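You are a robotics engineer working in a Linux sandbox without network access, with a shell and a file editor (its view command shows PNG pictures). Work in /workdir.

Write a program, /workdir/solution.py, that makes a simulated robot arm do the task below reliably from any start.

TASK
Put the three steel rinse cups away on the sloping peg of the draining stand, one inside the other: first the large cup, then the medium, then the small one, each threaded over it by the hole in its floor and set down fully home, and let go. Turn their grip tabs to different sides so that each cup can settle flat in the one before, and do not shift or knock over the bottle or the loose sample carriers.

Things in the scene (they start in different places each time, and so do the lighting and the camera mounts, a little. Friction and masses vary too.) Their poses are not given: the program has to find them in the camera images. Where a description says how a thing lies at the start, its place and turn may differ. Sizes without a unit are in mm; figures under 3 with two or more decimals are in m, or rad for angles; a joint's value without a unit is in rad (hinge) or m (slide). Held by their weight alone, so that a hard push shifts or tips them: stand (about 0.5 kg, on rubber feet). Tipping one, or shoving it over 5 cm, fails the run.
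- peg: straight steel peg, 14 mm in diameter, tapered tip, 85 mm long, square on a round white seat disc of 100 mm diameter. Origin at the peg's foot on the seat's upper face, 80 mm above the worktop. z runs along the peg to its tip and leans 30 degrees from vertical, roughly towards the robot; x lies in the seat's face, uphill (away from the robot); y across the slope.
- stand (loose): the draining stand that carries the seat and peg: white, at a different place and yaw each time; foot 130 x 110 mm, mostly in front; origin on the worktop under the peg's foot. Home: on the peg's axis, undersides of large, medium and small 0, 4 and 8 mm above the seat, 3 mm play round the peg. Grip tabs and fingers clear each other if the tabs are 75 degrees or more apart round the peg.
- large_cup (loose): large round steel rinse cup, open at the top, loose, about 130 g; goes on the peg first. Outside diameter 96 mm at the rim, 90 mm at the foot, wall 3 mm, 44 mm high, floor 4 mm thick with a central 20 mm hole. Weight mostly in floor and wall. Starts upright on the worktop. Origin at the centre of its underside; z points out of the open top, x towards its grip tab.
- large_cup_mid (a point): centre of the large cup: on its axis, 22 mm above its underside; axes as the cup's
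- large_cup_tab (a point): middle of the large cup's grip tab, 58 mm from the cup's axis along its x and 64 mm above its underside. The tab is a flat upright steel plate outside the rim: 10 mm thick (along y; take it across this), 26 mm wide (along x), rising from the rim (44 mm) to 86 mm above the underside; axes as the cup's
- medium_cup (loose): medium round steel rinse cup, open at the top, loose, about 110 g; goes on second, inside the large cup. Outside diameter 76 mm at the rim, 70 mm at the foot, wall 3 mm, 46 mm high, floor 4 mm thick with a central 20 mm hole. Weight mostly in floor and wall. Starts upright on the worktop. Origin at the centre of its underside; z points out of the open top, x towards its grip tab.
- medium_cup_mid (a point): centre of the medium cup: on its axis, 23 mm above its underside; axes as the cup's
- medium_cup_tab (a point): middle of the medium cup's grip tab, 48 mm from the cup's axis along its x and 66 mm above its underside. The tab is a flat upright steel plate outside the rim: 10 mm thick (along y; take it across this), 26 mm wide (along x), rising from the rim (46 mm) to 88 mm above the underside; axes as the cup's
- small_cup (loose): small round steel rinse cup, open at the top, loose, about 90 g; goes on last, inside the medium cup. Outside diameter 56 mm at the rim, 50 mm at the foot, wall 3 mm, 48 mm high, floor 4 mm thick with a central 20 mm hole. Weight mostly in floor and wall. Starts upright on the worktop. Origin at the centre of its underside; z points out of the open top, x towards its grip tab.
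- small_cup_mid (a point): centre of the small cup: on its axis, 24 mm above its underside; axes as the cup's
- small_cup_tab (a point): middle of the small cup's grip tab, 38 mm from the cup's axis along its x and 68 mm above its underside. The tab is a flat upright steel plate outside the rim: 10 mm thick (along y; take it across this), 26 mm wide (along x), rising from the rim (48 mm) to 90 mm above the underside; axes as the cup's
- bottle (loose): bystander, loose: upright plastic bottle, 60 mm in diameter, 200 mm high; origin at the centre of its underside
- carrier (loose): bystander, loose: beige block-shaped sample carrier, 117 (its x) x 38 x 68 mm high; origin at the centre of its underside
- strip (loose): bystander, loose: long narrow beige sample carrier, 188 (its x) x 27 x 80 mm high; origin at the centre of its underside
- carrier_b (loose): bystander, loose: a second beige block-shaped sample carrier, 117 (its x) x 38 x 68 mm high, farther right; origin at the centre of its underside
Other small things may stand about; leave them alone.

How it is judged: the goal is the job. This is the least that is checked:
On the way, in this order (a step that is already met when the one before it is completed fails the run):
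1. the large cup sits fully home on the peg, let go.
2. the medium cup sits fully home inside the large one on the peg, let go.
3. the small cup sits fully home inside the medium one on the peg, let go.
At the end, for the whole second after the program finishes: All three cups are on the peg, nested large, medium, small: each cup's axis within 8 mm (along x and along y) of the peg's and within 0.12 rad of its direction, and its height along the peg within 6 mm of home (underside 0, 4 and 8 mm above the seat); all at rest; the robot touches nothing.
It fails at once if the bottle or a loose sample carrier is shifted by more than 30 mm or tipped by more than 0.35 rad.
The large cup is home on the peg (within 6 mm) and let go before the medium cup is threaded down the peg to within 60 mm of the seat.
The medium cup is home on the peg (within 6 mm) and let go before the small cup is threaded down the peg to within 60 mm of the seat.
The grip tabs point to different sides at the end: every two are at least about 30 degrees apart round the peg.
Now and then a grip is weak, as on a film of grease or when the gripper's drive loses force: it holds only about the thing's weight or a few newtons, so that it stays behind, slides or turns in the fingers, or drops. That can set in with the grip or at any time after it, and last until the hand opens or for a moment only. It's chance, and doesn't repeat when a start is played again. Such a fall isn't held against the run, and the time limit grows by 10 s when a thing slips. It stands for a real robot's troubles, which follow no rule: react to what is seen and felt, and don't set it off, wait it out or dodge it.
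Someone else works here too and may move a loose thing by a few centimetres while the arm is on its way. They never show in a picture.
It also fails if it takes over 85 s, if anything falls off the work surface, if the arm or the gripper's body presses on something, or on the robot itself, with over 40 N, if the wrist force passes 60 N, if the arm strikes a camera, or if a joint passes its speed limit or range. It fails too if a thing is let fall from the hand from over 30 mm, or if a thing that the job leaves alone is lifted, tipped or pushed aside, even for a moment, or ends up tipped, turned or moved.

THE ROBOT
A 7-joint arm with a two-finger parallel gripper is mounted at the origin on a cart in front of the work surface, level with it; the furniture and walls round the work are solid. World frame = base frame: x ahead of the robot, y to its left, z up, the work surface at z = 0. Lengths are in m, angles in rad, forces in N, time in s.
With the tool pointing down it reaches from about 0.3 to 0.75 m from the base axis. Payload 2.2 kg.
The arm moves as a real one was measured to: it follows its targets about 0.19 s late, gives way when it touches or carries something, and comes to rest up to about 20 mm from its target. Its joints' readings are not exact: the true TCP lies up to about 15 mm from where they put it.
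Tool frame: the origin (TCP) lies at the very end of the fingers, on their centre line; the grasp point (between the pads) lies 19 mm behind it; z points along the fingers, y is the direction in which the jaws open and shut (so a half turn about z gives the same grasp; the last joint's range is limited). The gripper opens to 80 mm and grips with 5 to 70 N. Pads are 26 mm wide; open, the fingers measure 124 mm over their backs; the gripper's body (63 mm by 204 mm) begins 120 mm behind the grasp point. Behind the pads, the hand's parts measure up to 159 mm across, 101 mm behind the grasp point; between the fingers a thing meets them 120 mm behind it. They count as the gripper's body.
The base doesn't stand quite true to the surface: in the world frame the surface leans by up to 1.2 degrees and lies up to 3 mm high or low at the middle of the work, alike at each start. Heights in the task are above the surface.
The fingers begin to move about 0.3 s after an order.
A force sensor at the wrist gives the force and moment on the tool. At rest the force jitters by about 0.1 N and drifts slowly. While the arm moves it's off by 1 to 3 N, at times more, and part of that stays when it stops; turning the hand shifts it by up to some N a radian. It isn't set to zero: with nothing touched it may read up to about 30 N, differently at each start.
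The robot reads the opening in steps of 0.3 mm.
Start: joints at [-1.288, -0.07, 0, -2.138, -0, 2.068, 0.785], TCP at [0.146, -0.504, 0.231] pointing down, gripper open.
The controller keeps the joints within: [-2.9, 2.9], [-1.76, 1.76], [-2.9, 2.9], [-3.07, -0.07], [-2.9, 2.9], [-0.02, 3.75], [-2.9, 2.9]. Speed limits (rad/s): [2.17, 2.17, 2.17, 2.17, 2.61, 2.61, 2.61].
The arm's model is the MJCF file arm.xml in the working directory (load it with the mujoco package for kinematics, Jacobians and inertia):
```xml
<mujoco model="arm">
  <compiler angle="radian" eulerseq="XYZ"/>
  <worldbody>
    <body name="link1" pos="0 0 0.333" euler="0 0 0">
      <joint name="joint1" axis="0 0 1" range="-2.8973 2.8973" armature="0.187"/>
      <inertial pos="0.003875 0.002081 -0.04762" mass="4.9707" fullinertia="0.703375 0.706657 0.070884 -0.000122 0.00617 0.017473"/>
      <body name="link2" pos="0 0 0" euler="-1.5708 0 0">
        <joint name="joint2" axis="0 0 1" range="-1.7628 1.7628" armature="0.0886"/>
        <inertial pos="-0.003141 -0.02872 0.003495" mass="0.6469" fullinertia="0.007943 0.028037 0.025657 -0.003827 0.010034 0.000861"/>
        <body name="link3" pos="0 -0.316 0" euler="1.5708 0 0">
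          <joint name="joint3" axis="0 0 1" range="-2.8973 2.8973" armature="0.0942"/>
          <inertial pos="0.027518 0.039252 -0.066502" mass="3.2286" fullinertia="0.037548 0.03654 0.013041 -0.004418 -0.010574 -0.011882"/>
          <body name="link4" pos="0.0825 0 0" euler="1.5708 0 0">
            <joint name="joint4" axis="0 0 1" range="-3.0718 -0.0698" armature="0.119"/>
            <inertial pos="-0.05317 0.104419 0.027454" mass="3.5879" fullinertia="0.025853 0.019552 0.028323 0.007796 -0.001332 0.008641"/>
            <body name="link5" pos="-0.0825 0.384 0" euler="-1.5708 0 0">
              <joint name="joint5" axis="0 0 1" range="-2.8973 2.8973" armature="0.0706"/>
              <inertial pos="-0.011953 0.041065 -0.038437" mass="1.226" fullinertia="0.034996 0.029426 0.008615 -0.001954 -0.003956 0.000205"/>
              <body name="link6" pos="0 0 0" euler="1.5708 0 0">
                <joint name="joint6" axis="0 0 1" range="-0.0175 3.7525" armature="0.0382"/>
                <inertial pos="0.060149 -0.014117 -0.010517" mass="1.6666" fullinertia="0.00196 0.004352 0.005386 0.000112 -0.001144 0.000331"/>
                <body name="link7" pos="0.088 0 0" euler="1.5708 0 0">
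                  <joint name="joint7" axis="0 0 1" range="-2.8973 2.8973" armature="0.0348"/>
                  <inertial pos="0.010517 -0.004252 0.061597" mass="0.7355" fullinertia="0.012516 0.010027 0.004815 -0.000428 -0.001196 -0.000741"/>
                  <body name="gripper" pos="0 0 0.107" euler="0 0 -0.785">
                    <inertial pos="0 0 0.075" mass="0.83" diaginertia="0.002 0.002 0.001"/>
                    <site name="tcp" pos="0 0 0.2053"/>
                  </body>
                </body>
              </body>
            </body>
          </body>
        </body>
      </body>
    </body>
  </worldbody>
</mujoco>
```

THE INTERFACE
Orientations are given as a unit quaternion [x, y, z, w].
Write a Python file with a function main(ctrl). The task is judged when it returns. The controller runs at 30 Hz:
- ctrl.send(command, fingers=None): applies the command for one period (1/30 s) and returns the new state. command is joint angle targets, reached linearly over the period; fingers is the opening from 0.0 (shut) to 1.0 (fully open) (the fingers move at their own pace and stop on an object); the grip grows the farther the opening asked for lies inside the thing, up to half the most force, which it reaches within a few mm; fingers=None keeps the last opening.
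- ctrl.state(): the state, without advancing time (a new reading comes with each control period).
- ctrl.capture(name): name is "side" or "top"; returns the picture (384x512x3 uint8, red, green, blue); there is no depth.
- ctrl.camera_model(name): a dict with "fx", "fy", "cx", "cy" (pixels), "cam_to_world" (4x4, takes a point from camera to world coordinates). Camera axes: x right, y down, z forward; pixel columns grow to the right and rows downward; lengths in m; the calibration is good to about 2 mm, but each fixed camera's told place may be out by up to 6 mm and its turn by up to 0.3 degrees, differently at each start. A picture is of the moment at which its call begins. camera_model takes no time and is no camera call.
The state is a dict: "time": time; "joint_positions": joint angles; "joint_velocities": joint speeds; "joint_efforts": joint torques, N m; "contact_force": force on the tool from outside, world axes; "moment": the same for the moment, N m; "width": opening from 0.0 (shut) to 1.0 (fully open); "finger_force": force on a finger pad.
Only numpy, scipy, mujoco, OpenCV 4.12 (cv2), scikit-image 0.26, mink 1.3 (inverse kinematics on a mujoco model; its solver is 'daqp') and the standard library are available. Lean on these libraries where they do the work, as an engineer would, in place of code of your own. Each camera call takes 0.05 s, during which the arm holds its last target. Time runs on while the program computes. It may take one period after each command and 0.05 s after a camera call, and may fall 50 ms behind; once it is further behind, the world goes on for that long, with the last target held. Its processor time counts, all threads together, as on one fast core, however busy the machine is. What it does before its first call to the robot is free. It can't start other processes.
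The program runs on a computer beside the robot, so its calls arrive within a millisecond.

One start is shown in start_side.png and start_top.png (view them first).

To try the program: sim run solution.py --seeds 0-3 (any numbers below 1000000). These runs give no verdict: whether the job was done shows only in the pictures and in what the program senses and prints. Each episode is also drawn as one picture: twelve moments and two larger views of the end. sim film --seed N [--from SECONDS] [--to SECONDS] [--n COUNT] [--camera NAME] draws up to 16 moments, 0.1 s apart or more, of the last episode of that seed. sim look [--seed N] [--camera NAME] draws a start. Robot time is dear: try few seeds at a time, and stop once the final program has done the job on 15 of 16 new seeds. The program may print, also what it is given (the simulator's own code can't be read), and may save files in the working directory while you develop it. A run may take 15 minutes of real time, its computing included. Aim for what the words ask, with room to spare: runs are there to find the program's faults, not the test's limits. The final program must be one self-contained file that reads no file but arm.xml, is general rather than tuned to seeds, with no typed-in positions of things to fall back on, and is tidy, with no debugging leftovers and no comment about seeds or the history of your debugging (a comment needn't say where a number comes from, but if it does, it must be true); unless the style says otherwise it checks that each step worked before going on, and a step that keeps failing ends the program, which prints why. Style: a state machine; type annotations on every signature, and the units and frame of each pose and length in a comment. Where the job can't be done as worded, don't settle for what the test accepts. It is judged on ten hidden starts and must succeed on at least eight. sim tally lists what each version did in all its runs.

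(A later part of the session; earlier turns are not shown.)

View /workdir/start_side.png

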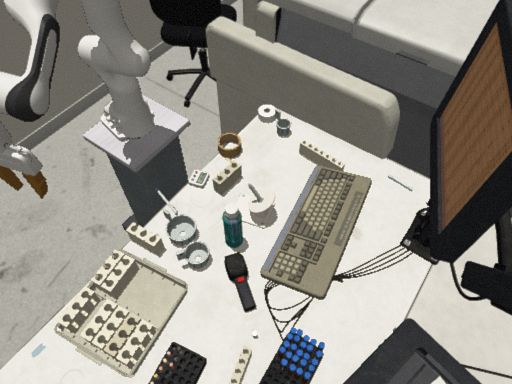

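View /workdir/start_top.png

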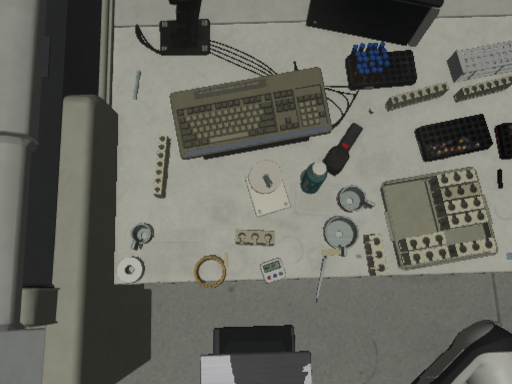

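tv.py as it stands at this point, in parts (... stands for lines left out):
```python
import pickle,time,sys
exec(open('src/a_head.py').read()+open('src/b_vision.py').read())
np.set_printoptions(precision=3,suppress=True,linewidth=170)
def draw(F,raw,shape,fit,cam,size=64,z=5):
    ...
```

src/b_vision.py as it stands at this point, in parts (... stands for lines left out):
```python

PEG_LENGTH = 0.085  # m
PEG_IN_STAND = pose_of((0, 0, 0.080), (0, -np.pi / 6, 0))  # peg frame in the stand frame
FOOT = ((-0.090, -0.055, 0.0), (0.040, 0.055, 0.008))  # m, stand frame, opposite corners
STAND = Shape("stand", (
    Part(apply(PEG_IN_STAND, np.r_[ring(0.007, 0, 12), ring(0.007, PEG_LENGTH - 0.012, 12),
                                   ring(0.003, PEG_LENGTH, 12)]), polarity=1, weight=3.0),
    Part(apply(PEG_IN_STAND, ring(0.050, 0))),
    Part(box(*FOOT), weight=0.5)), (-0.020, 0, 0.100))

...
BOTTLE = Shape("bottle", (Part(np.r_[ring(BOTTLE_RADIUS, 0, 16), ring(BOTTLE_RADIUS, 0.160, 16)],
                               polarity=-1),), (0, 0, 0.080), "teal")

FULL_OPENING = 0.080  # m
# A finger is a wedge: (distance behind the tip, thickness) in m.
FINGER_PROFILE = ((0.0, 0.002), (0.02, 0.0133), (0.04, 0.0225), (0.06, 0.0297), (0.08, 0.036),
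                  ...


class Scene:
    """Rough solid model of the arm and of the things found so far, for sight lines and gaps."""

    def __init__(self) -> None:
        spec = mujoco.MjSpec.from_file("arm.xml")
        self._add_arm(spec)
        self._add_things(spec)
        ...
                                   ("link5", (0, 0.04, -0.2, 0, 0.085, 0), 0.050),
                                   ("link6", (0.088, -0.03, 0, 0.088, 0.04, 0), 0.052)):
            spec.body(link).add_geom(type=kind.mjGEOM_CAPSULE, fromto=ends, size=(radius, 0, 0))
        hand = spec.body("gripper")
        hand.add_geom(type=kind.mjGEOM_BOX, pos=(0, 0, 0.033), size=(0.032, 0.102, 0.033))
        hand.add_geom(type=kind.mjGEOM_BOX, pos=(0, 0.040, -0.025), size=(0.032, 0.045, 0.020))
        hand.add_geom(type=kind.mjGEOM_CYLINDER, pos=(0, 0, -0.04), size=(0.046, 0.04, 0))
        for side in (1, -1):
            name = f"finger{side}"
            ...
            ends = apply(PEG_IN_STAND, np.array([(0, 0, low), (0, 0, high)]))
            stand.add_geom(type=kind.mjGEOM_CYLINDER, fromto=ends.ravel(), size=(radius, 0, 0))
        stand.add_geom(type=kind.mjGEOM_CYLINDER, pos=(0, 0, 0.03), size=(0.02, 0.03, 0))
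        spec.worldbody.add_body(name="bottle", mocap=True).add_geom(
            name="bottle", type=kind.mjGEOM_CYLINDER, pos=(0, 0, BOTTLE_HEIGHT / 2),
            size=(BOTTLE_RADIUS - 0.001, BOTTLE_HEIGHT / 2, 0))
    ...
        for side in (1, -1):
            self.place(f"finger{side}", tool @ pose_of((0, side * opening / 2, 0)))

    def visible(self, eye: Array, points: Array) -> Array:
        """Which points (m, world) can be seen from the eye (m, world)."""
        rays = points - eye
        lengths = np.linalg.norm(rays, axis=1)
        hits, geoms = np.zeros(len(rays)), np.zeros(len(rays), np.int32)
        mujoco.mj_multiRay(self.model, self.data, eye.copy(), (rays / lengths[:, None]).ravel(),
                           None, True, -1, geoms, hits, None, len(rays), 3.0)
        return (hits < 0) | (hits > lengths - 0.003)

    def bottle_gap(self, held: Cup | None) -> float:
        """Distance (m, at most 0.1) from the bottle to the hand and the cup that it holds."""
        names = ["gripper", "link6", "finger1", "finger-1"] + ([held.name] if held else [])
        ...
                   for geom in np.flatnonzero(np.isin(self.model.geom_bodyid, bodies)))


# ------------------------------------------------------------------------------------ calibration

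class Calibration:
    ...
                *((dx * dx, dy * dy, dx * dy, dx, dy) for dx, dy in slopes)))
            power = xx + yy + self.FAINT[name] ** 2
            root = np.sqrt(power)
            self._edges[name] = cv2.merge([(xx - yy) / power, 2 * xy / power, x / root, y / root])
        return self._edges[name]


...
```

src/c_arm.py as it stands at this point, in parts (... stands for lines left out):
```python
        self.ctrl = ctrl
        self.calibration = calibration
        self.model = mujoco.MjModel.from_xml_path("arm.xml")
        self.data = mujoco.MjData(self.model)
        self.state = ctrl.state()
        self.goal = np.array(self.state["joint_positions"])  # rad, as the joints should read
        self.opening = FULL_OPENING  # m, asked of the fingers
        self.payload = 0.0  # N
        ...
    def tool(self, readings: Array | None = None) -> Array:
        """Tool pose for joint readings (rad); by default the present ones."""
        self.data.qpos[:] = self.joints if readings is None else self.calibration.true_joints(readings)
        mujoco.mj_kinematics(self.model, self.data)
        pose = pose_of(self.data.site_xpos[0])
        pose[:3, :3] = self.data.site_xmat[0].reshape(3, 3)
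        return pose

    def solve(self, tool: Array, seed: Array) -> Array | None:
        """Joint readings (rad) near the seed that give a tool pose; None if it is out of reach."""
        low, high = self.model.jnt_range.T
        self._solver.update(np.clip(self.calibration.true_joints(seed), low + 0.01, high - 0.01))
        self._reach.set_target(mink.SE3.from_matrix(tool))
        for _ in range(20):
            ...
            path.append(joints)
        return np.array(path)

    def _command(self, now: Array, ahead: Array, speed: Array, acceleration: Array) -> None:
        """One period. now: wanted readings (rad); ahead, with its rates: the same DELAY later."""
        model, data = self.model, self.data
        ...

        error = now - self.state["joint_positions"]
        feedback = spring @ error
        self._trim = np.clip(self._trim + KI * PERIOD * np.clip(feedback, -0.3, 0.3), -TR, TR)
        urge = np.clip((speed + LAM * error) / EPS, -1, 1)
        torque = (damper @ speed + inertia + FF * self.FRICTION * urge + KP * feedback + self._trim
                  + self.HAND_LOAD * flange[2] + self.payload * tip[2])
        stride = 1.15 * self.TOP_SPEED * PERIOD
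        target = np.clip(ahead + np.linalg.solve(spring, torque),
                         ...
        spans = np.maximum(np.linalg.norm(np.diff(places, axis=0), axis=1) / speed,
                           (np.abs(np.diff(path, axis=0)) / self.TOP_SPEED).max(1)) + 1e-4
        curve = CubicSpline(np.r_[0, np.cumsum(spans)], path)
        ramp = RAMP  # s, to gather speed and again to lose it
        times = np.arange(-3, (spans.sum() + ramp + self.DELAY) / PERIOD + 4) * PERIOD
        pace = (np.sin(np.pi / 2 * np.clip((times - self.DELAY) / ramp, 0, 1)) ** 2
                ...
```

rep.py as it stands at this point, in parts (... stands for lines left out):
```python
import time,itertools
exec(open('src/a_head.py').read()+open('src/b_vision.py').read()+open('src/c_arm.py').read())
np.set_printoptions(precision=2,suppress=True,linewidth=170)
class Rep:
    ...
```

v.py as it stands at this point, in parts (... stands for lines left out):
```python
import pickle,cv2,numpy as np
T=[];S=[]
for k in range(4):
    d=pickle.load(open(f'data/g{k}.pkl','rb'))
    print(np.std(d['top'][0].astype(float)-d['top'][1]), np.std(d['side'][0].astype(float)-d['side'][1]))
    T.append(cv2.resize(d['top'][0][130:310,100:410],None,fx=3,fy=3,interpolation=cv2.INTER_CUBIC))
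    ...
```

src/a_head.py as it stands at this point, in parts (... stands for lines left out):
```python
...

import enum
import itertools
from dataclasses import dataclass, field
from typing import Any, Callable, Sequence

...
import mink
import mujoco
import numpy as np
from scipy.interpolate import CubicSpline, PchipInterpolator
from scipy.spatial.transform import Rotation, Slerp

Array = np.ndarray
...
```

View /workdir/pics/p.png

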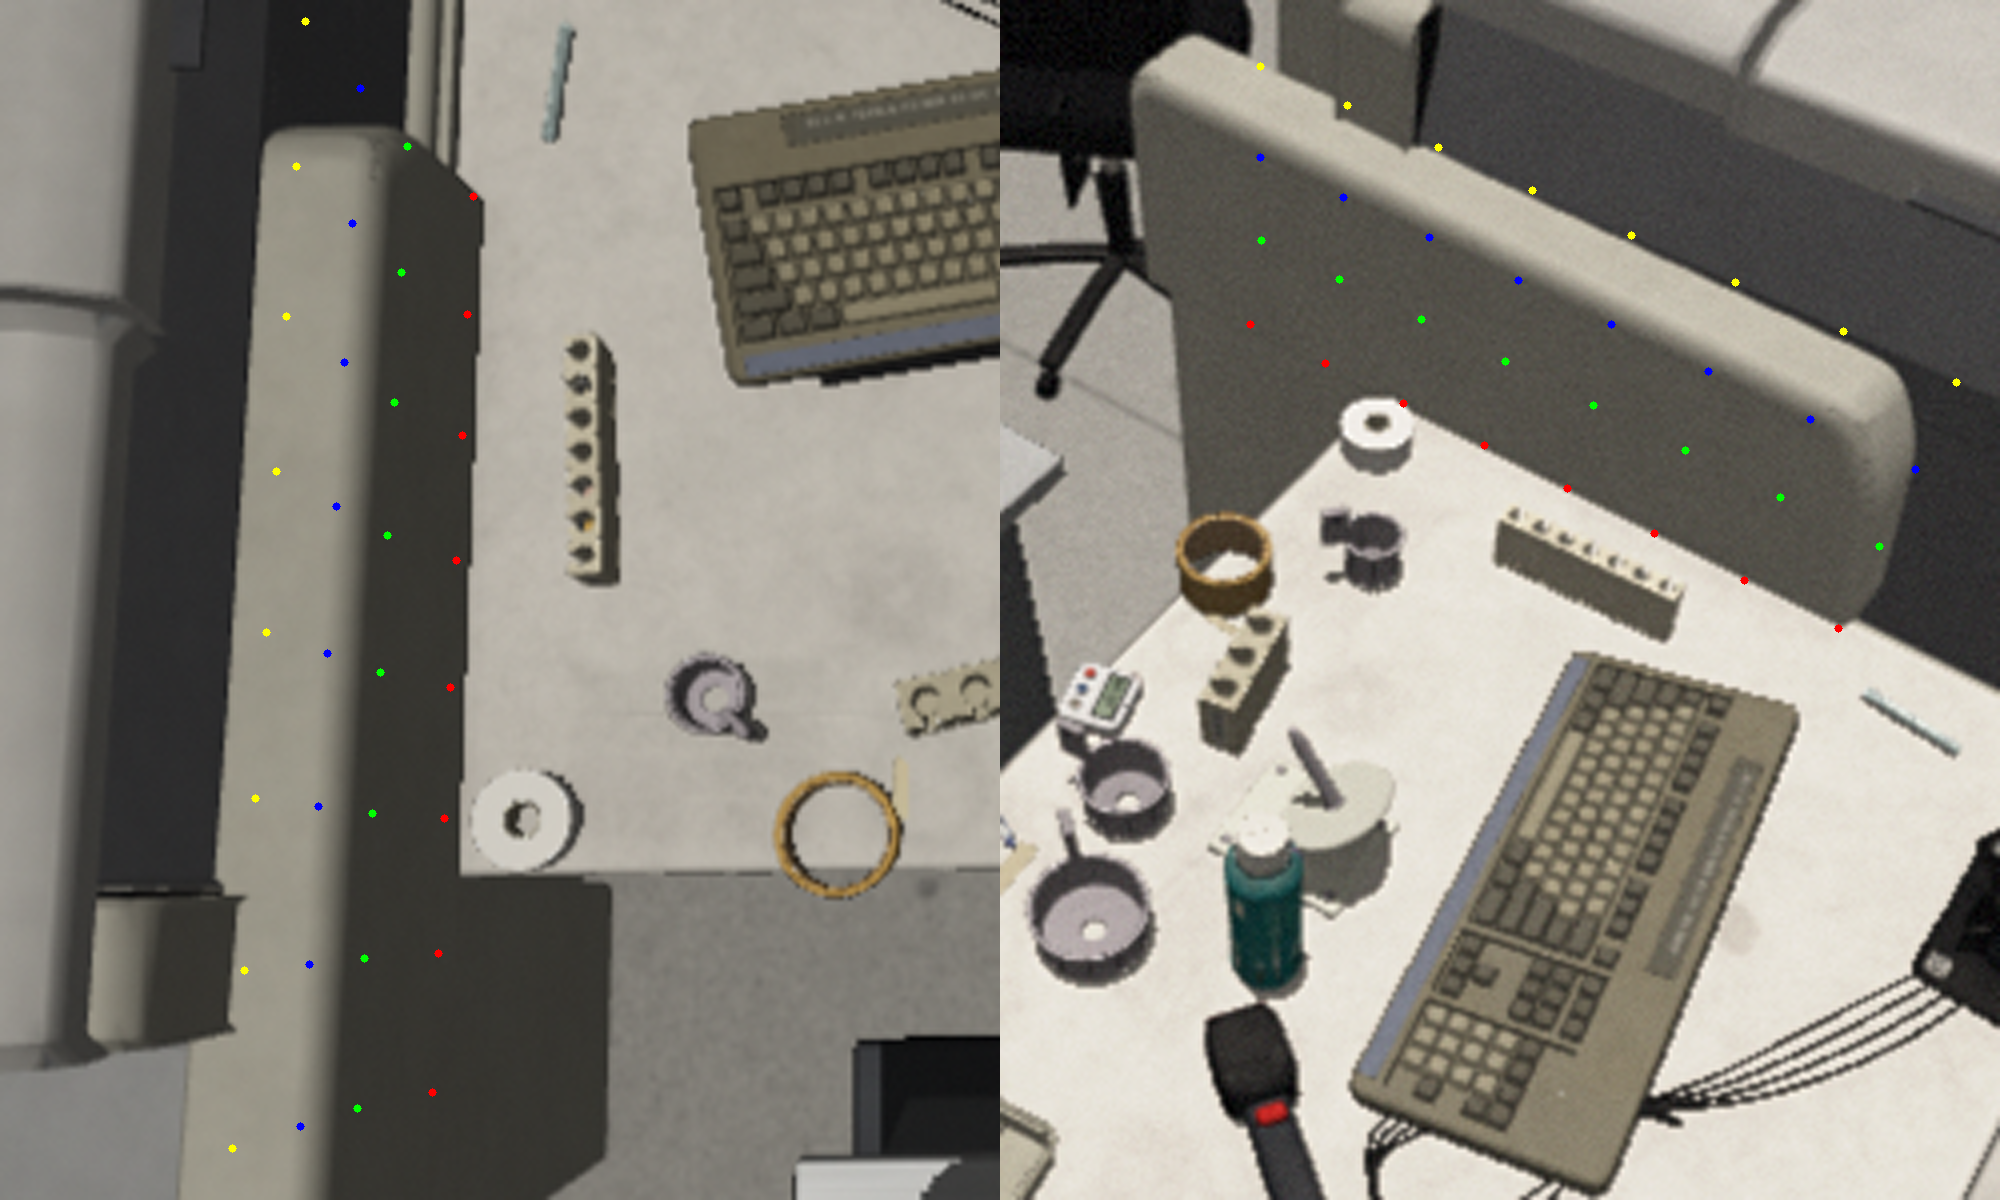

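```bash
cd /workdir; python - <<'E'
import re
s=open('src/b_vision.py').read()
s=s.replace("(0.040, 0.055, 0.008))","(0.040, 0.055, 0.006))").replace("ring(0.007, PEG_LENGTH - 0.012, 12),\n                                   ring(0.003,","ring(0.007, PEG_LENGTH - 0.010, 12),\n                                   ring(0.002,")
s=s.replace("Part(apply(PEG_IN_STAND, ring(0.050, 0))),","Part(apply(PEG_IN_STAND, np.r_[ring(0.050, 0), ring(0.050, -0.004)])),")
s=s.replace('''FULL_OPENING = 0.080''','''PARTITION = ((0.0, 0.405, 0.0), (0.95, 0.490, 0.265))  # m, world: the fixed wall left of the desk

FULL_OPENING = 0.080''')
s=s.replace('''        self.data = mujoco.MjData(self.model)
        for name in ("stand",''','''        self.data = mujoco.MjData(self.model)
        self.on_stand: dict[str, Array] = {}  # poses of the cups on the peg, in the stand frame
        for name in ("stand",''')
s=s.replace('hand = spec.body("gripper")','hand = spec.worldbody.add_body(name="hand", mocap=True)  # in the tool frame')
s=s.replace("pos=(0, 0, 0.033), size=(0.032, 0.102, 0.033)","pos=(0, 0, -0.172), size=(0.032, 0.102, 0.033)").replace("pos=(0, 0.040, -0.025), size=(0.032, 0.045, 0.020)","pos=(0, 0.040, -0.230), size=(0.032, 0.045, 0.020)").replace("pos=(0, 0, -0.04), size=(0.046, 0.04, 0)","pos=(0, 0, -0.245), size=(0.046, 0.04, 0)")
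s=s.replace('''        spec.worldbody.add_body(name="bottle", mocap=True)''','''        ends = apply(PEG_IN_STAND, np.array([(0, 0, 0), (0, 0, 0.1)]))
        stand.add_geom(name="stack", type=kind.mjGEOM_CYLINDER, fromto=ends.ravel(),
                       size=(0.072, 0, 0), group=1)  # room for the cups; hides nothing
        low, high = np.array(PARTITION)
        spec.worldbody.add_geom(name="partition", type=kind.mjGEOM_BOX, pos=(low + high) / 2,
                                size=(high - low) / 2, group=1)
        spec.worldbody.add_body(name="bottle", mocap=True)''')
a=s.index('        mujoco.mj_kinematics(self.model, self.data)\n\n    def tool_pose');b=s.index('    def visible')
s=s[:a]+'''        if name == "stand":
            for cup, relative in self.on_stand.items():
                self.place(cup, pose @ relative)
        mujoco.mj_kinematics(self.model, self.data)

    def place_hand(self, tool: Array, opening: float) -> None:
        """Put the hand at a tool pose with its fingers at an opening (m)."""
        self.place("hand", tool)
        for side in (1, -1):
            self.place(f"finger{side}", tool @ pose_of((0, side * opening / 2, 0)))

    def place_arm(self, joints: Array, tool: Array, opening: float) -> None:
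        """Put the arm at true joint angles (rad), and the hand at its end."""
        self.data.qpos[:] = joints
        self.place_hand(tool, opening)

'''+s[b:]
s=s.replace("None, True, -1, geoms","self.OPAQUE, True, -1, geoms").replace('''for sight lines and gaps."""
''','''for sight lines and gaps."""

    OPAQUE = np.array([1, 0, 0, 0, 0, 0], np.uint8)  # the geom groups that block the view
''')
a=s.index('    def bottle_gap');b=s.index('# ------------------------------------------------------------------------------------ calib')
s=s[:a]+'''    def gap(self, obstacles: Sequence[str], held: Cup | None = None) -> float:
        """Distance (m, at most 0.05) from the hand, and a cup that it holds, to the obstacles."""
        names = ["hand", "finger1", "finger-1"] + ([held.name] if held else [])
        geoms = np.isin(self.model.geom_bodyid, [self.model.body(name).id for name in names])
        return min(mujoco.mj_geomDistance(self.model, self.data, geom, other, 0.05, None)
                   for other in [self.model.geom(name).id for name in obstacles]
                   for geom in np.flatnonzero(geoms).tolist())


'''+s[b:]
s=s.replace('''            self._edges[name] = cv2.merge([(xx - yy) / power, 2 * xy / power, x / root, y / root])
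''','''            edges = cv2.merge([(xx - yy) / power, 2 * xy / power, x / root, y / root])
            if name == "colour":  # steel and the stand are never orange, as fingers and tape are
                orange = (self.channel("orange") > 0.4).astype(np.uint8)
                edges[cv2.dilate(orange, np.ones((3, 3))) > 0] = 0
            self._edges[name] = edges
''')
open('src/b_vision.py','w').write(s)
s=open('src/c_arm.py').read()
s=s.replace("self._trim + KI * PERIOD * np.clip(feedback, -0.3, 0.3), -TR, TR)","self._trim + 2.5 * PERIOD * np.clip(feedback, -0.3, 0.3), -0.6, 0.6)").replace("LAM * error) / EPS","2.0 * error) / 0.006").replace("FF * self.FRICTION * urge + KP * feedback + self._trim\n                  +","0.85 * self.FRICTION * urge + 0.3 * feedback\n                  + self._trim +")
s=s.replace("ramp = RAMP  #","ramp = 0.25 + 0.55 * speed  #")
s=s[:s.index('def line(')]+'''def line(start: Array, end: Array, turns: int = 0) -> list[Array]:
    """Poses in small steps along the straight line from one pose (left out) to another.

    turns: whole turns about the poses' z axis to add on the way.
    """
    gap = difference(start, end)
    angle = np.linalg.norm(gap[3:] + (0, 0, 2 * np.pi * turns))
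    count = int(max(np.linalg.norm(gap[:3]) / 0.05, angle / 0.3)) + 1
    return [start @ pose_of(gap[:3] * share, gap[3:] * share)
            @ pose_of(turn=(0, 0, 2 * np.pi * turns * share))
            for share in np.arange(1, count + 1) / count]

'''
s=s.replace('''    def _command(''','''    def route(self, tool: Array, seed: Array | None = None) -> Array | None:
        """Like plan, straight to one tool pose; the hand turns the long way round if it must."""
        seed = self.goal if seed is None else seed
        start = self.tool(seed)
        for turns in (0, -1 if difference(start, tool)[5] > 0 else 1):
            path = self.plan(line(start, tool, turns), seed)
            if path is not None and np.abs(np.diff(path, axis=0)).max() < 0.6:
                return path
        return None

    def _command(''')
s=s.replace("        self._solver.update(np.clip(self.calibration.true_joints(seed), low + 0.01, high - 0.01))","        self._solver.update(np.clip(self.calibration.true_joints(seed), low + 0.01, high - 0.01))")
open('src/c_arm.py','w').write(s)
E
cat > src/d_job.py <<'E'

# ------------------------------------------------------------------------------------- perception

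class JobError(Exception):
    """The job cannot go on; the message says why."""


class Observer:
    """Keeps track of where the stand, the bottle and the cups are."""

    REACH_X, REACH_Y = np.arange(0.33, 0.76, 0.12), np.arange(-0.48, 0.37, 0.12)  # m, tile centres
    FOUND = 0.42  # the least score of a real match

    def __init__(self, ctrl: Any, arm: Arm, calibration: Calibration) -> None:
        self.ctrl, self.arm, self.calibration = ctrl, arm, calibration
        self.scene = Scene()
        self.fitter = Fitter(self.scene, calibration)
        self.poses: dict[str, Array] = {}  # by body name

    @property
    def peg(self) -> Array:
        """Pose of the peg."""
        return self.poses["stand"] @ PEG_IN_STAND

    def record(self, name: str, pose: Array | None) -> None:
        """Note where a thing is, or that this is not known."""
        self.poses.pop(name, None)
        if pose is not None:
            self.poses[name] = pose
        self.scene.place(name, pose)

    def look(self) -> None:
        """Take new pictures; the arm must be at rest."""
        self.fitter.pictures = {name: Picture(self.ctrl.capture(name)) for name in CAMERAS}
        self.arm.state = self.ctrl.state()
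        self.scene.place_arm(self.arm.joints, self.arm.tool(), self.arm.width)

    def calibrate_on_fingers(self, slack: float) -> int:
        """Find the fingers within a slack (pixels); returns how many cameras saw them."""
        shape = fingers_shape(self.arm.width)
        fit = self.fitter.refine(shape, self.arm.tool(), [0] * 6, slack)
        pixels = {name: pixel for name, pixel in fit.pixels.items() if fit.scores[name] > 0.55}
        if pixels:
            self.calibration.update(lambda: apply(self.arm.tool(), np.array(shape.anchor)),
                                    pixels, (0, 0, 0))
            self.scene.place_arm(self.arm.joints, self.arm.tool(), self.arm.width)
        return len(pixels)

    def _calibrate_on(self, shape: Shape, fit: Fit) -> Array:
        """Learn from a thing on the worktop that was fitted with slack; returns its new pose."""
        if len(fit.pixels) < 2 or min(fit.scores.values()) < self.FOUND:
            return fit.pose
        anchor = np.array(shape.anchor)
        self.calibration.update(lambda: apply(self.calibration.levelled(fit.pose), anchor),
                                fit.pixels, (0.05, 0.05, 0))
        pose = self.calibration.levelled(fit.pose)
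        seen, now = fit.pixels["top"], apply(pose, anchor)
        slopes = self.calibration.project("top", now + 0.001 * np.eye(3)[:2])
        here = self.calibration.project("top", now)
        offset = 0.001 * np.linalg.solve((slopes - here).T, seen - here)
        return self.calibration.levelled(shifted(pose, (*offset, 0)))

    def _scan(self, shape: Shape, yaws: Sequence[float], columns: Array, rows: Array) -> Fit:
        """The best match anywhere on the tiles (m, world x and y) for an upright thing."""
        upright, tile = self.calibration.upright, grid((0.06, 0.06, 0), 0.004)
        fits = [self.fitter.search(shape, [upright(x, y, yaw) for yaw in yaws], tile, ["top"])
                for x in columns for y in rows]
        fits.sort(key=lambda fit: -fit.score)
        return max((self.fitter.refine(shape, self.calibration.levelled(fit.pose),
                                       (0.001, 0.001, 0, 0, 0, 0.2 * (len(yaws) > 1)), slack=6)
                    for fit in fits[:4]), key=lambda fit: fit.score)

    def find_bottle(self) -> None:
        """Search the whole worktop for the bottle."""
        fit = self._scan(BOTTLE, [0], self.REACH_X, self.REACH_Y)
        self.record("bottle", fit.pose if fit.score > self.FOUND else None)

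    def track_bottle(self) -> None:
        """Follow the bottle, should it have been moved."""
        if "bottle" in self.poses:
            fit = self.fitter.search(BOTTLE, [self.poses["bottle"]], grid((0.06, 0.06, 0), 0.004))
            self.record("bottle", fit.pose if fit.score > self.FOUND else self.poses["bottle"])

    def find_stand(self) -> bool:
        """Search the worktop in front of the robot for the empty stand."""
        fit = self._scan(STAND, (-0.35, 0, 0.35), self.REACH_X[1:], self.REACH_Y[2:-1])
        turned = [fit.pose @ pose_of(turn=(0, 0, yaw)) for yaw in np.arange(-0.4, 0.41, 0.1)]
        fit = self.fitter.search(STAND, turned, grid((0.012, 0.012, 0), 0.002), ["top"])
        fit = self.fitter.refine(STAND, fit.pose, (0, 0, 0, 0, 0, 0.1), slack=6)
        found = fit.score > self.FOUND
        self.record("stand", self._calibrate_on(STAND, fit) if found else None)
        return found

    def track_stand(self) -> bool:
        """Measure the stand again, following it should it have been moved."""
        parts = list(STAND.parts)
        for cup in CUPS:
            if cup.name in self.scene.on_stand:
                parts += [replace(part, corners=apply(self.scene.on_stand[cup.name], part.corners))
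                          for part in cup.shape().parts]
        last = self.calibration.levelled(self.poses["stand"])
        turned = [last @ pose_of(turn=(0, 0, yaw)) for yaw in (0, -0.15, 0.15)]
        rough = self.fitter.search(replace(STAND, parts=tuple(parts)), turned,
                                   grid((0.06, 0.06, 0), 0.003))
        moved = np.linalg.norm(rough.pose[:3, 3] - last[:3, 3]) > 0.007
        start = self.calibration.levelled(rough.pose) if moved else last
        fit = self.fitter.refine(STAND, start, (0.003, 0.003, 0.001, 0, 0, 0.1 if moved else 0.01))
        found = max(fit.score, rough.score) > 0.3
        self.record("stand", fit.pose if found else last)
        return found

    def find_cup(self, cup: Cup) -> bool:
        """Search the whole worktop for an upright cup, then round it for its tab."""
        bowl = cup.shape(tab=False)
        fit = self._scan(bowl, [0], self.REACH_X, self.REACH_Y)
        if fit.score < self.FOUND + 0.05:
            self.record(cup.name, None)
            return False
        centre = self._calibrate_on(bowl, fit)
        turned = [centre @ pose_of(turn=(0, 0, yaw)) for yaw in np.radians(np.arange(0, 360, 5))]
        tab = self.fitter.search(cup.shape(bowl=False), turned, np.zeros((1, 3)))
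        fit = self.fitter.refine(cup.shape(), tab.pose, (0.002, 0.002, 0, 0, 0, 0.1))
        self.record(cup.name, fit.pose if tab.score > 0.25 else None)
        return cup.name in self.poses

    def confirm_cup(self, cup: Cup) -> bool:
        """Whether a cup still stands where it was seen; if so, measure it again."""
        last = self.calibration.levelled(self.poses[cup.name])
        rough = self.fitter.search(cup.shape(), [last], grid((0.045, 0.045, 0), 0.003))
        fit = self.fitter.refine(cup.shape(), rough.pose, (0.002, 0.002, 0, 0, 0, 0.03))
        there = fit.score > 0.35 and np.linalg.norm(difference(last, fit.pose)[:3]) < 0.012
        self.record(cup.name, fit.pose if there else None)
        return there

    def cup_in_hand(self, cup: Cup, expected: Array) -> Array | None:
        """Pose of the held cup in the tool frame, given the expected one; None if it is not there.

        Between flat pads a cup can slide, and swing about the pads' normal.
        """
        tool, shape = self.arm.tool(), cup.shape()
        pivot = tool @ pose_of((0, 0, -0.017))
        swung = [pivot @ pose_of(turn=(0, angle, 0)) @ np.linalg.inv(pivot) @ tool @ expected
                 for angle in np.arange(-1.2, 1.21, 0.1) if angle * expected[0, 3] > -0.015]
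        slides = grid((0.012, 0, 0.027), 0.003) @ tool[:3, :3].T
        rough = self.fitter.search(shape, swung, slides)
        starts = ((tool @ expected, 0.002, 0.02, 0.05), (rough.pose, 0.003, 0.08, 0.0))
        fits = [(self.fitter.refine(shape, start, (play, 0.0015, play, 0.01, swing, 0.01)), bonus)
                for start, play, swing, bonus in starts]
        fit = max(fits, key=lambda item: item[0].score + item[1])[0]
        self.record(cup.name, fit.pose if fit.score > 0.3 else None)
        return np.linalg.inv(tool) @ fit.pose if fit.score > 0.3 else None

    def cup_on_peg(self, cup: Cup, bearing: float) -> Array | None:
        """Pose in the peg frame of a cup let go with its tab at a bearing (rad), if it is there."""
        peg, shape = self.peg, cup.shape()
        heights = grid((0.002, 0.002, 0.03), 0.002) + (0, 0, 0.028)
        rough = self.fitter.search(shape, [peg @ pose_of((0, 0, cup.home), (0, 0, bearing))],
                                   heights @ peg[:3, :3].T)
        turned = [rough.pose @ pose_of(turn=(0, 0, angle)) for angle in np.arange(-1.6, 1.61, 0.08)]
        tab = self.fitter.search(cup.shape(bowl=False), turned, np.zeros((1, 3)))
        fit = self.fitter.refine(shape, tab.pose, (0.0015, 0.0015, 0.003, 0.02, 0.02, 0.08))
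        self.record(cup.name, fit.pose if fit.score > 0.3 else None)
        return np.linalg.inv(peg) @ fit.pose if fit.score > 0.3 else None


# -------------------------------------------------------------------------------------------- job

class State(enum.Enum):
    """The steps of the job; each has a method of the same name in class Job."""
    SURVEY = enum.auto()
    CALIBRATE = enum.auto()
    FIND = enum.auto()
    APPROACH = enum.auto()
    GRASP = enum.auto()
    LIFT = enum.auto()
    INSPECT = enum.auto()
    ALIGN = enum.auto()
    THREAD = enum.auto()
    RELEASE = enum.auto()
    VERIFY = enum.auto()
    PUT_DOWN = enum.auto()
    DONE = enum.auto()


def hand_pose(position: Sequence[float], tilt: float = 0.0, yaw: float = 0.0) -> Array:
    """Tool pose at a position (m, world), pointing down but tilted (rad) towards a yaw (rad)."""
    return (pose_of(position, (0, 0, yaw)) @ pose_of(turn=(0, -tilt, 0))
            @ pose_of(turn=(np.pi, 0, 0)))


class Guard:
    """Stops a straight move when the cup is lost or the hand meets something."""

    def __init__(self, arm: Arm, direction: Array, limit: float, holding: bool) -> None:
        """direction: unit vector of the move (world); limit: the force (N) that stops it."""
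        self.arm, self.direction, self.limit, self.holding = arm, direction, limit, holding
        forces = []
        for _ in range(3):
            arm.hold(PERIOD)
            forces.append(arm.force)
        self.rest = np.mean(forces, axis=0)
        self.recent = [np.zeros(3)] * 3

    def __call__(self) -> bool:
        self.recent = self.recent[1:] + [self.arm.force - self.rest]
        force = np.median(self.recent, axis=0)
        return bool(-force @ self.direction > self.limit or np.linalg.norm(force) > 3 * self.limit
                    or self.holding and self.arm.width < Job.EMPTY)


class Job:
    """The state machine. Each step does its part, checks the outcome and names the next step."""

    TRAVEL = 0.245  # m, world z of the fingertips or the held cup: above all loose things
    FAST, BRISK, SLOW, CREEP = 0.55, 0.25, 0.07, 0.02  # m/s
    OPEN, AJAR = 0.036, 0.026  # m, openings for taking a tab and for letting it go
    EMPTY = 0.006  # m, the fingers shut further than this only when no tab is between them
    MARGIN = 0.015  # m, kept between the hand and obstacles
    HOVER = PEG_LENGTH + 0.022  # m, peg z of a cup's underside before threading
    TAB_SPACING = np.radians(80)
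    BEARINGS = {"large": -np.pi / 2, "medium": np.pi / 2, "small": np.pi}  # rad, peg frame
    SETBACKS = 5  # allowed for each cup

    def __init__(self, ctrl: Any) -> None:
        calibration = Calibration({name: ctrl.camera_model(name) for name in CAMERAS})
        self.arm = Arm(ctrl, calibration)
        self.observer = Observer(ctrl, self.arm, calibration)
        self.scene = self.observer.scene
        self.waiting = list(CUPS)
        self.setbacks = 0
        self.misses = 0  # times in a row that the held cup stuck on the peg
        self.grip = np.eye(4)  # tool pose in the cup frame, before the fingers close
        self.held = np.eye(4)  # cup pose in the tool frame
        self.origin = np.eye(4)  # where the held cup was taken from
        self.bearing = 0.0  # rad, of the held cup's tab round the peg, from uphill

    @property
    def cup(self) -> Cup:
        """The cup being put away."""
        return self.waiting[0]

    def run(self) -> None:
        """Step through the states until the job is done."""
        state = State.SURVEY
        while state is not State.DONE:
            state = getattr(self, state.name.lower())()

    # ---- helpers

    def setback(self, reason: str, remedy: State) -> State:
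        """Report a failed step and go on with its remedy, unless this keeps happening."""
        self.setbacks += 1
        if self.setbacks > self.SETBACKS:
            raise JobError(f"{self.cup.name} cup: too many failed tries, the last because {reason}")
        print(f"{self.cup.name} cup: {reason}; next: {remedy.name.lower()}")
        return remedy

    def move(self, tool: Array, speed: float, stop: Callable[[], bool] | None = None) -> bool:
        """Move straight to a tool pose at a speed (m/s); False if stopped on the way."""
        path = self.arm.route(tool)
        if path is None:
            raise JobError(f"the arm cannot reach {np.round(tool[:3, 3], 3)}")
        return self.arm.follow(path, speed, stop)

    def probe(self, tool: Array, speed: float, limit: float, holding: bool) -> bool:
        """Like move, but stop on meeting a force (N), or on losing the cup if holding one."""
        way = tool[:3, 3] - self.arm.tool()[:3, 3]
        return self.move(tool, speed, Guard(self.arm, way / np.linalg.norm(way), limit, holding))

    def rise(self) -> None:
        """Raise the empty hand straight up to travel height."""
        tool = self.arm.tool(self.arm.goal)
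        if tool[2, 3] < self.TRAVEL - 0.025:
            self.move(shifted(tool, (0, 0, self.TRAVEL - tool[2, 3])), self.BRISK)

    def look(self, tolerance: float = 0.003) -> None:
        """Come to rest within a tolerance (m) and take pictures."""
        self.arm.settle(tolerance)
        self.observer.look()

    def open_fingers(self, opening: float) -> bool:
        """Open to a width (m); returns whether the fingers got there."""
        self.arm.opening = opening
        self.arm.hold(1.5, lambda: self.arm.width > opening - 0.004)
        self.arm.payload = 0.0
        return self.arm.width > opening - 0.004

    def empty(self) -> bool:
        """Whether the fingers have shut on nothing."""
        return self.arm.width < self.EMPTY

    def lost(self) -> State:
        """Deal with a cup that has left the hand."""
        self.arm.payload = 0.0
        return self.setback("it slipped out of the fingers", State.FIND)

    def tool_for(self, cup_pose: Array) -> Array:
        """The tool pose that brings the held cup to a pose."""
        return cup_pose @ np.linalg.inv(self.held)

    def on_peg(self, height: float, aside: Sequence[float] = (0, 0)) -> Array:
        """Tool pose with the held cup at a height (m) on the peg's axis, or aside (m, peg x, y)."""
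        return self.tool_for(self.observer.peg @ pose_of((*aside, height), (0, 0, self.bearing)))

    def check_hold(self) -> State | None:
        """Measure the cup in the hand; returns the remedy if it is no longer fit to be threaded."""
        held = self.observer.cup_in_hand(self.cup, self.held)
        if self.empty():
            return self.lost()
        if held is None:
            return self.setback("it is not seen in the hand", State.PUT_DOWN)
        self.held = held
        slip = difference(self.seated_grip(), np.linalg.inv(held))
        if np.linalg.norm(slip[3:]) > 0.2 or np.linalg.norm(slip[:3]) > 0.016:
            return self.setback("it has slipped in the fingers", State.PUT_DOWN)
        return None

    def seated_grip(self) -> Array:
        """Tool pose in the cup frame once the pads have squared the tab between them."""
        across = np.array([0, np.sign(self.grip[1, 1]), 0])
        square = Rotation.align_vectors([across], [self.grip[:3, 1]])[0].as_matrix()
        grip = pose_of(self.grip[:3, 3] * (1, 0, 1))
        grip[:3, :3] = square @ self.grip[:3, :3]
        return grip

    def choose_grip(self) -> Array:
        """The most upright grip (tool pose in the cup frame) that is in reach and clear."""
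        pose, to_pads = self.observer.poses[self.cup.name], pose_of((0, 0, -0.017))
        options = sorted(itertools.product((0, -0.2, 0.2, -0.4, 0.4), (0, 0.12, -0.12, 0.22, -0.22,
                                                                      0.32, -0.32, 0.42, -0.42)),
                         key=lambda option: abs(option[0]) + 4 * abs(option[1]))
        for margin, (pitch, roll), half_turn in itertools.product(
                (self.MARGIN, self.MARGIN / 3), options, (0, np.pi)):
            grip = (self.cup.grasp @ to_pads @ pose_of(turn=(0, pitch, 0))
                    @ pose_of(turn=(roll, 0, 0)) @ np.linalg.inv(to_pads)
                    @ pose_of(turn=(0, 0, half_turn)))
            tools = [shifted(pose @ grip, (0, 0, lift)) for lift in (0.19, 0.12, 0.06, 0.0)]
            gaps = []
            for tool in tools:
                self.scene.place_hand(tool, self.OPEN)
                gaps.append(self.scene.gap(("bottle", "partition", "stack")))
            path = self.arm.route(tools[0]) if min(gaps) > margin else None
            if path is not None and self.arm.plan(tools, path[-1]) is not None:
                return grip
        raise JobError(f"the {self.cup.name} cup's tab cannot be reached without a collision")

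    def choose_bearing(self) -> float:
        """A side (rad) for the held cup's tab: away from the other tabs, in reach and clear."""
        def apart(first: float, second: float) -> float:
            return abs((first - second + np.pi) % (2 * np.pi) - np.pi)

        taken = [heading(np.linalg.inv(PEG_IN_STAND) @ pose) for pose in self.scene.on_stand.values()]
        free = [bearing for bearing in np.radians(np.arange(0, 360, 10))
                if all(apart(bearing, other) > self.TAB_SPACING for other in taken)]
        free.sort(key=lambda bearing: apart(bearing, self.BEARINGS[self.cup.name]))
        for margin, self.bearing in itertools.product((self.MARGIN, self.MARGIN / 3), free):
            tools = [self.on_peg(height) for height in (self.HOVER, 0.05, 0.0)]
            gaps = []
            for tool in tools:
                self.scene.place_hand(tool, self.AJAR)
                gaps.append(self.scene.gap(("bottle", "partition")))
            path = self.arm.route(tools[0]) if min(gaps) > margin else None
            if path is not None and self.arm.plan(tools, path[-1]) is not None:
                return self.bearing
        raise JobError(f"no side of the peg is free for the {self.cup.name} cup's tab")

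    # ---- states

    def survey(self) -> State:
        """Find everything while the arm is still out of the way."""
        self.arm.opening = self.OPEN
        self.look()
        self.observer.find_bottle()
        if not self.observer.find_stand():
            return self.setback("the stand is not seen", State.SURVEY)
        for cup in CUPS:
            self.observer.find_cup(cup)
        return State.CALIBRATE

    def calibrate(self) -> State:
        """Show the fingers to both cameras, on the right and then on the left."""
        sightings = 0
        for y, slack in ((-0.20, 9), (0.12, 5)):
            self.move(hand_pose((0.46, y, self.TRAVEL + 0.02), 0.55, y), self.FAST)
            self.look(0.01)
            sightings += self.observer.calibrate_on_fingers(slack)
        if sightings < 3:
            return self.setback("the fingers are not seen", State.CALIBRATE)
        return State.APPROACH if self.cup.name in self.observer.poses else State.FIND

    def find(self) -> State:
        """Draw the arm aside and search for the present cup."""
        self.open_fingers(self.OPEN)
        self.rise()
        for side in (-1, 1):
            self.move(hand_pose((0.24, side * 0.30, 0.34), 0, side * 0.9), self.FAST)
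            self.look(0.01)
            self.observer.track_bottle()
            self.observer.track_stand()
            if self.observer.find_cup(self.cup):
                return State.APPROACH
        raise JobError(f"the {self.cup.name} cup is not standing upright on the worktop")

    def approach(self) -> State:
        """Bring the open fingers over the tab, and check that it is still there."""
        observer = self.observer
        self.arm.opening = self.OPEN
        self.grip = self.choose_grip()
        tool = observer.poses[self.cup.name] @ self.grip
        self.move(shifted(tool, (0, 0, self.TRAVEL - tool[2, 3])), self.FAST)
        self.move(shifted(tool, (0, 0, 0.06)), self.BRISK)
        self.look()
        observer.calibrate_on_fingers(3)
        observer.track_bottle()
        if not observer.confirm_cup(self.cup):
            return self.setback("it has been moved", State.FIND)
        self.scene.place_hand(observer.poses[self.cup.name] @ self.grip, self.OPEN)
        if self.scene.gap(["bottle"]) < self.MARGIN / 4:
            self.rise()
            return self.setback("the bottle is in the way", State.APPROACH)
        return State.GRASP

    def grasp(self) -> State:
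        """Lower the fingers round the tab and close them."""
        self.origin = self.observer.poses[self.cup.name]
        if not self.probe(self.origin @ self.grip, 0.12, 5.0, holding=False):
            return self.setback("the fingers met something on the way down", State.FIND)
        self.arm.opening = 0.0
        self.arm.hold(1.5, lambda: self.arm.width < 0.013 and self.arm.state["finger_force"] > 20)
        if not self.EMPTY < self.arm.width < 0.015:
            return self.setback("the fingers did not close on the tab", State.FIND)
        self.held = np.linalg.inv(self.seated_grip())
        self.misses = 0
        return State.LIFT

    def lift(self) -> State:
        """Lift the cup a little, check that it is held well, then lift it to travel height."""
        tool = self.origin @ self.grip
        self.arm.payload = 1.1
        if not self.move(shifted(tool, (0, 0, 0.025)), 0.12, self.empty):
            return self.lost()
        self.look(0.01)
        remedy = self.check_hold()
        if remedy is not None:
            return remedy
        if not self.move(shifted(tool, (0, 0, self.TRAVEL)), self.BRISK, self.empty):
            return self.lost()
        return State.INSPECT

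    def inspect(self) -> State:
        """Hold the cup above the stand where both cameras see both, and measure them."""
        observer = self.observer
        x, y, _ = observer.poses["stand"][:3, 3]
        pitch = np.arcsin(self.held[2, 0])
        cup_pose = (pose_of((max(x - 0.115, 0.45), y, self.TRAVEL + 0.01), (0, -0.36 - pitch, 0))
                    @ pose_of(turn=(0, 0, np.pi)))
        if not self.move(self.tool_for(cup_pose), self.FAST * 0.8, self.empty):
            return self.lost()
        self.look()
        self.scene.place(self.cup.name, self.arm.tool() @ self.held)
        observer.calibrate_on_fingers(2)
        remedy = self.check_hold()
        if remedy is not None:
            return remedy
        observer.track_bottle()
        if not observer.track_stand():
            return self.setback("the stand is not seen", State.INSPECT)
        return State.ALIGN

    def align(self) -> State:
        """Turn the tab to its side, bring the hole over the peg's tip and check both again."""
        observer = self.observer
        self.bearing = self.choose_bearing()
        if not self.move(self.on_peg(self.HOVER), self.BRISK, self.empty):
            return self.lost()
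        self.look()
        remedy = self.check_hold()
        if remedy is not None:
            return remedy
        before = observer.poses["stand"]
        observer.track_stand()
        if np.linalg.norm(difference(before, observer.poses["stand"])[:3]) > 0.006:
            self.move(shifted(self.arm.tool(), (0, 0, 0.07)), self.BRISK)
            return self.setback("the stand has been moved", State.INSPECT)
        observer.record("stand", before)
        return State.THREAD

    def thread(self) -> State:
        """Slide the cup down the peg until it meets its seat."""
        cup = self.cup
        angle = 2.1 * self.misses
        aside = 0.004 * (self.misses > 1) * np.array([np.cos(angle), np.sin(angle)])
        self.move(self.on_peg(PEG_LENGTH + 0.008, aside), self.SLOW, self.empty)
        self.arm.settle(0.001)
        guard = Guard(self.arm, -self.observer.peg[:3, 2], 3.0, holding=True)
        (self.move(self.on_peg(PEG_LENGTH - 0.014, aside), 0.035, guard)
         and self.move(self.on_peg(cup.home + 0.007), self.SLOW, guard)
         and self.move(self.on_peg(cup.home - 0.007), self.CREEP, guard))
        height = (np.linalg.inv(self.observer.peg) @ self.arm.tool() @ self.held)[2, 3]
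        if height < cup.home + 0.015 or self.empty():
            return State.RELEASE
        self.misses += 1
        self.move(self.on_peg(self.HOVER + 0.06), 0.12)
        return self.setback(f"it stuck {height * 1000:.0f} mm above the seat", State.INSPECT)

    def release(self) -> State:
        """Let go and draw the fingers back along the peg."""
        self.arm.relax()
        if not self.open_fingers(self.AJAR):
            return self.setback("the fingers did not open", State.RELEASE)
        self.move(shifted(self.arm.tool(self.arm.goal), 0.15 * self.observer.peg[:3, 2]), self.BRISK)
        return State.VERIFY

    def verify(self) -> State:
        """Check in the pictures that the cup is home."""
        cup = self.cup
        self.look(0.01)
        pose = self.observer.cup_on_peg(cup, self.bearing)
        if pose is None:
            return self.setback("it is not on the peg", State.FIND)
        if abs(pose[2, 3] - cup.home) > 0.005 or pose[2, 2] < np.cos(0.1):
            raise JobError(f"the {cup.name} cup is not home")
        self.scene.on_stand[cup.name] = PEG_IN_STAND @ pose
        self.waiting.pop(0)
        self.setbacks = 0
        if not self.waiting:
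            return State.DONE
        self.rise()
        return State.APPROACH if self.cup.name in self.observer.poses else State.FIND

    def put_down(self) -> State:
        """Stand a badly held cup back where it came from, to take it afresh."""
        tool = self.arm.tool()
        swing = difference(self.seated_grip(), np.linalg.inv(self.held))[4]
        level = self.origin @ self.seated_grip() @ pose_of(turn=(0, np.clip(swing, -0.4, 0.4), 0))
        cup_pose = level @ self.held
        lowest = apply(cup_pose, ring(self.cup.radius, 0))[:, 2].min() - self.origin[2, 3]
        down = shifted(level, (*(self.origin - cup_pose)[:2, 3], -lowest))
        if np.linalg.norm((tool - down)[:2, 3]) > 0.06:
            height = self.TRAVEL + down[2, 3]
            self.move(shifted(tool, (0, 0, max(height - tool[2, 3], 0.001))), self.BRISK)
            self.move(shifted(down, (0, 0, self.TRAVEL)), self.FAST * 0.8)
        self.move(shifted(down, (0, 0, 0.02)), self.BRISK)
        self.probe(shifted(down, (0, 0, -0.012)), 0.04, 4.0, holding=True)
        self.open_fingers(self.OPEN)
        return State.FIND


def main(ctrl: Any) -> None:
    """Put the three cups away on the peg."""
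    try:
        Job(ctrl).run()
    except JobError as error:
        print(f"Stopped: {error}")
E
sed -i 's/from dataclasses import dataclass, field/from dataclasses import dataclass, field, replace/; s/import CubicSpline, PchipInterpolator/import CubicSpline/; s/import Rotation, Slerp/import Rotation/' src/a_head.py
cat > src/z_dev.py <<'E'

# ---- development recorder
import pickle, time as _t, traceback
_main = main
def main(ctrl):
    np.set_printoptions(precision=1, suppress=True, linewidth=200)
    R = dict(steps=[], looks=[], models={n: ctrl.camera_model(n) for n in CAMERAS}, fits=[], states=[])
    class W:
        def __getattr__(s, k): return getattr(ctrl, k)
        def send(s, c, f=None):
            st = ctrl.send(c, f); R['steps'].append((np.array(c), f, st, R.get('want'))); return st
        def capture(s, n):
            im = ctrl.capture(n)
            if n == 'top': R['looks'].append(dict(s=ctrl.state(), state=R['states'][-1]))
            R['looks'][-1][n] = im; return im
    oc = Arm._command
    def cmd(s, now, *a): R['want'] = np.array(now); return oc(s, now, *a)
    Arm._command = cmd
    orf = Fitter.refine
    def rf(s, shape, start, fr, slack=.3):
        f = orf(s, shape, start, fr, slack)
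        R['fits'].append(dict(look=len(R['looks'])-1, body=shape.body, n=len(shape.parts), start=start, pose=f.pose, scores=f.scores, score=f.score, pixels=f.pixels, cal=s.calibration.errors.copy(), slack=slack, on=dict(s.scene.on_stand), mp=s.scene.data.mocap_pos.copy(), mq=s.scene.data.mocap_quat.copy(), q=s.scene.data.qpos.copy()))
        return f
    Fitter.refine = rf
    L = []
    def wrap(name):
        o = getattr(Job, name)
        def f(s):
            t = ctrl.state()['time']; R['states'].append((name, t, s.cup.name)); cup = s.cup; n0 = len(R['fits']); h0 = s.held; st0 = s.observer.poses.get('stand'); c0 = s.observer.poses.get(cup.name)
            r = o(s); x = ''
            sc = [(f['body'] or 'fing')[:4] + ':' + '/'.join(f"{k[0]}{v:.2f}" for k, v in f['scores'].items()) for f in R['fits'][n0:]]
            d = lambda a, b: difference(a, b) * np.r_[[1e3] * 3, [57.3] * 3]
            if name in ('survey', 'find'): sc = []; x = {k: (v[:2, 3].round(3).tolist(), round(np.degrees(heading(v)))) for k, v in s.observer.poses.items()}
            if name == 'approach' and cup.name in s.observer.poses: x = f"d{d(c0, s.observer.poses[cup.name])} grip{d(cup.grasp, s.grip)[3:]}"
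            if name in ('lift', 'inspect', 'align'): x = f"held{d(np.linalg.inv(s.seated_grip()), s.held)}"
            if name == 'inspect': x += f" stand{d(st0, s.observer.poses['stand'])[[0,1,2,5]]}"
            if name == 'align': x += f" b{np.degrees(s.bearing):.0f} stand{d(st0, R['fits'][-1]['pose'])[[0,1,2,5]]}"
            if name == 'thread':
                F = np.array([z[2]['contact_force'] for z in R['steps'] if z[2]['time'] > t + .5]); F = (F - F[:8].mean(0)) @ s.observer.peg[:3, :3]
                x = f"at{d(s.observer.peg, s.arm.tool() @ s.held)[:3]} Fmax{np.abs(F).max(0)} Fend{F[-2:].mean(0)}"; R.setdefault('pegs', []).append((t, s.observer.peg, s.held))
            if name == 'verify' and cup.name in s.observer.poses:
                P = np.linalg.inv(s.observer.peg) @ s.observer.poses[cup.name]; x = f"pos{P[:3,3]*1e3} tilt{np.degrees(np.arccos(P[2,2])):.1f} b{np.degrees(heading(P)):.0f}"
            L.append(f"{t:5.1f} {name:8s} {x} {' '.join(sc)}"); return r
        setattr(Job, name, f)
    for st in State:
        if st is not State.DONE: wrap(st.name.lower())
    try: _main(W())
    except Exception: print(traceback.format_exc())
    finally:
        tag = f"{R['models']['top']['cam_to_world'][0][3]*1e6:.0f}"
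        R['log'] = L
        pickle.dump(R, open(f'data/r{tag}.pkl', 'wb')); print('tag', tag)
        open(f'data/r{tag}.txt', 'w').write('\n'.join(L) + '\n')
E
cat > build.sh <<'E'
cat src/a_head.py src/b_vision.py src/c_arm.py src/d_job.py > solution.py; cat solution.py src/z_dev.py > dev.py
E
cat > go.sh <<'E'
sh build.sh; sim run dev.py --seeds $1 > last.txt 2>&1
python - $2 <<'P'
import re,sys
for l in open('last.txt'):
    print(l.rstrip().replace('peaks (forces smoothed over 0.04 s; joint_speed as a share of its limit)','peaks'))
    m=re.match(r'\s*tag (\d+)',l)
    if m and len(sys.argv)<2: print(open(f'data/r{m[1]}.txt').read())
P
E
sh build.sh; cat > off.py <<'E'
import pickle,time,sys
exec(open('solution.py').read())
np.set_printoptions(precision=3,suppress=True)
for k in range(4):
    d=pickle.load(open(f'data/g{k}.pkl','rb'))
    class C:
        def camera_model(s,n):return d[n+'_m']
        def capture(s,n):return d[n][0]
        def state(s):return d['s']
        def send(s,c,f):return d['s']
    t=time.process_time();J=Job(C());t1=time.process_time();print(J.survey(),t1-t,time.process_time()-t1,{k:(v[:3,3],round(np.degrees(heading(v)))) for k,v in J.observer.poses.items()},J.arm.calibration.errors[12:15])
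    t=time.process_time();g=J.choose_grip();print(difference(J.cup.grasp,g),time.process_time()-t)
E
OMP_NUM_THREADS=1 python off.py
```

```text
State.CALIBRATE 0.01183745600000008 1.8052303370000002 {'bottle': (array([ 0.666, -0.18 , -0.   ]), 0), 'stand': (array([ 0.65 , -0.068, -0.   ]), 2), 'large': (array([ 0.533, -0.245, -0.003]), 144), 'medium': (array([ 0.475, -0.131, -0.002]), -177), 'small': (array([0.492, 0.215, 0.001]), -130)} [ 0.     0.002 -0.023]
[ 0.  0. -0.  0.  0.  0.] 0.01053965599999973
State.CALIBRATE 0.013297704999999826 1.7278425660000005 {'bottle': (array([ 0.682, -0.152, -0.   ]), 0), 'stand': (array([ 0.585,  0.089, -0.001]), 17), 'large': (array([ 0.544,  0.286, -0.002]), 175), 'medium': (array([ 0.611, -0.22 , -0.003]), -175), 'small': (array([ 0.588,  0.12 , -0.   ]), -36)} [-0.001  0.006  0.002]
[-0.003 -0.002 -0.     0.12  -0.2    0.012] 0.028096185999999967
State.CALIBRATE 0.014293495999999628 1.7632316279999998 {'bottle': (array([ 0.618, -0.176, -0.   ]), 0), 'stand': (array([ 0.569, -0.014,  0.001]), -18), 'large': (array([ 0.523, -0.242, -0.004]), -155), 'medium': (array([0.413, 0.248, 0.002]), 122), 'small': (array([ 0.592, -0.344, -0.001]), 143)} [ 0.001  0.009 -0.013]
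[ 0.  0. -0.  0.  0.  0.] 0.009171496000000445
State.CALIBRATE 0.014390372999999457 1.7109522110000004 {'bottle': (array([ 0.626, -0.18 , -0.   ]), 0), 'stand': (array([0.633, 0.037, 0.   ]), -14), 'large': (array([ 0.509, -0.079, -0.   ]), 143), 'medium': (array([ 0.566, -0.273, -0.002]), 146), 'small': (array([0.556, 0.226, 0.003]), -172)} [ 0.     0.009 -0.008]
[ 0.  0. -0.  0.  0.  0.] 0.011745392999999993
```

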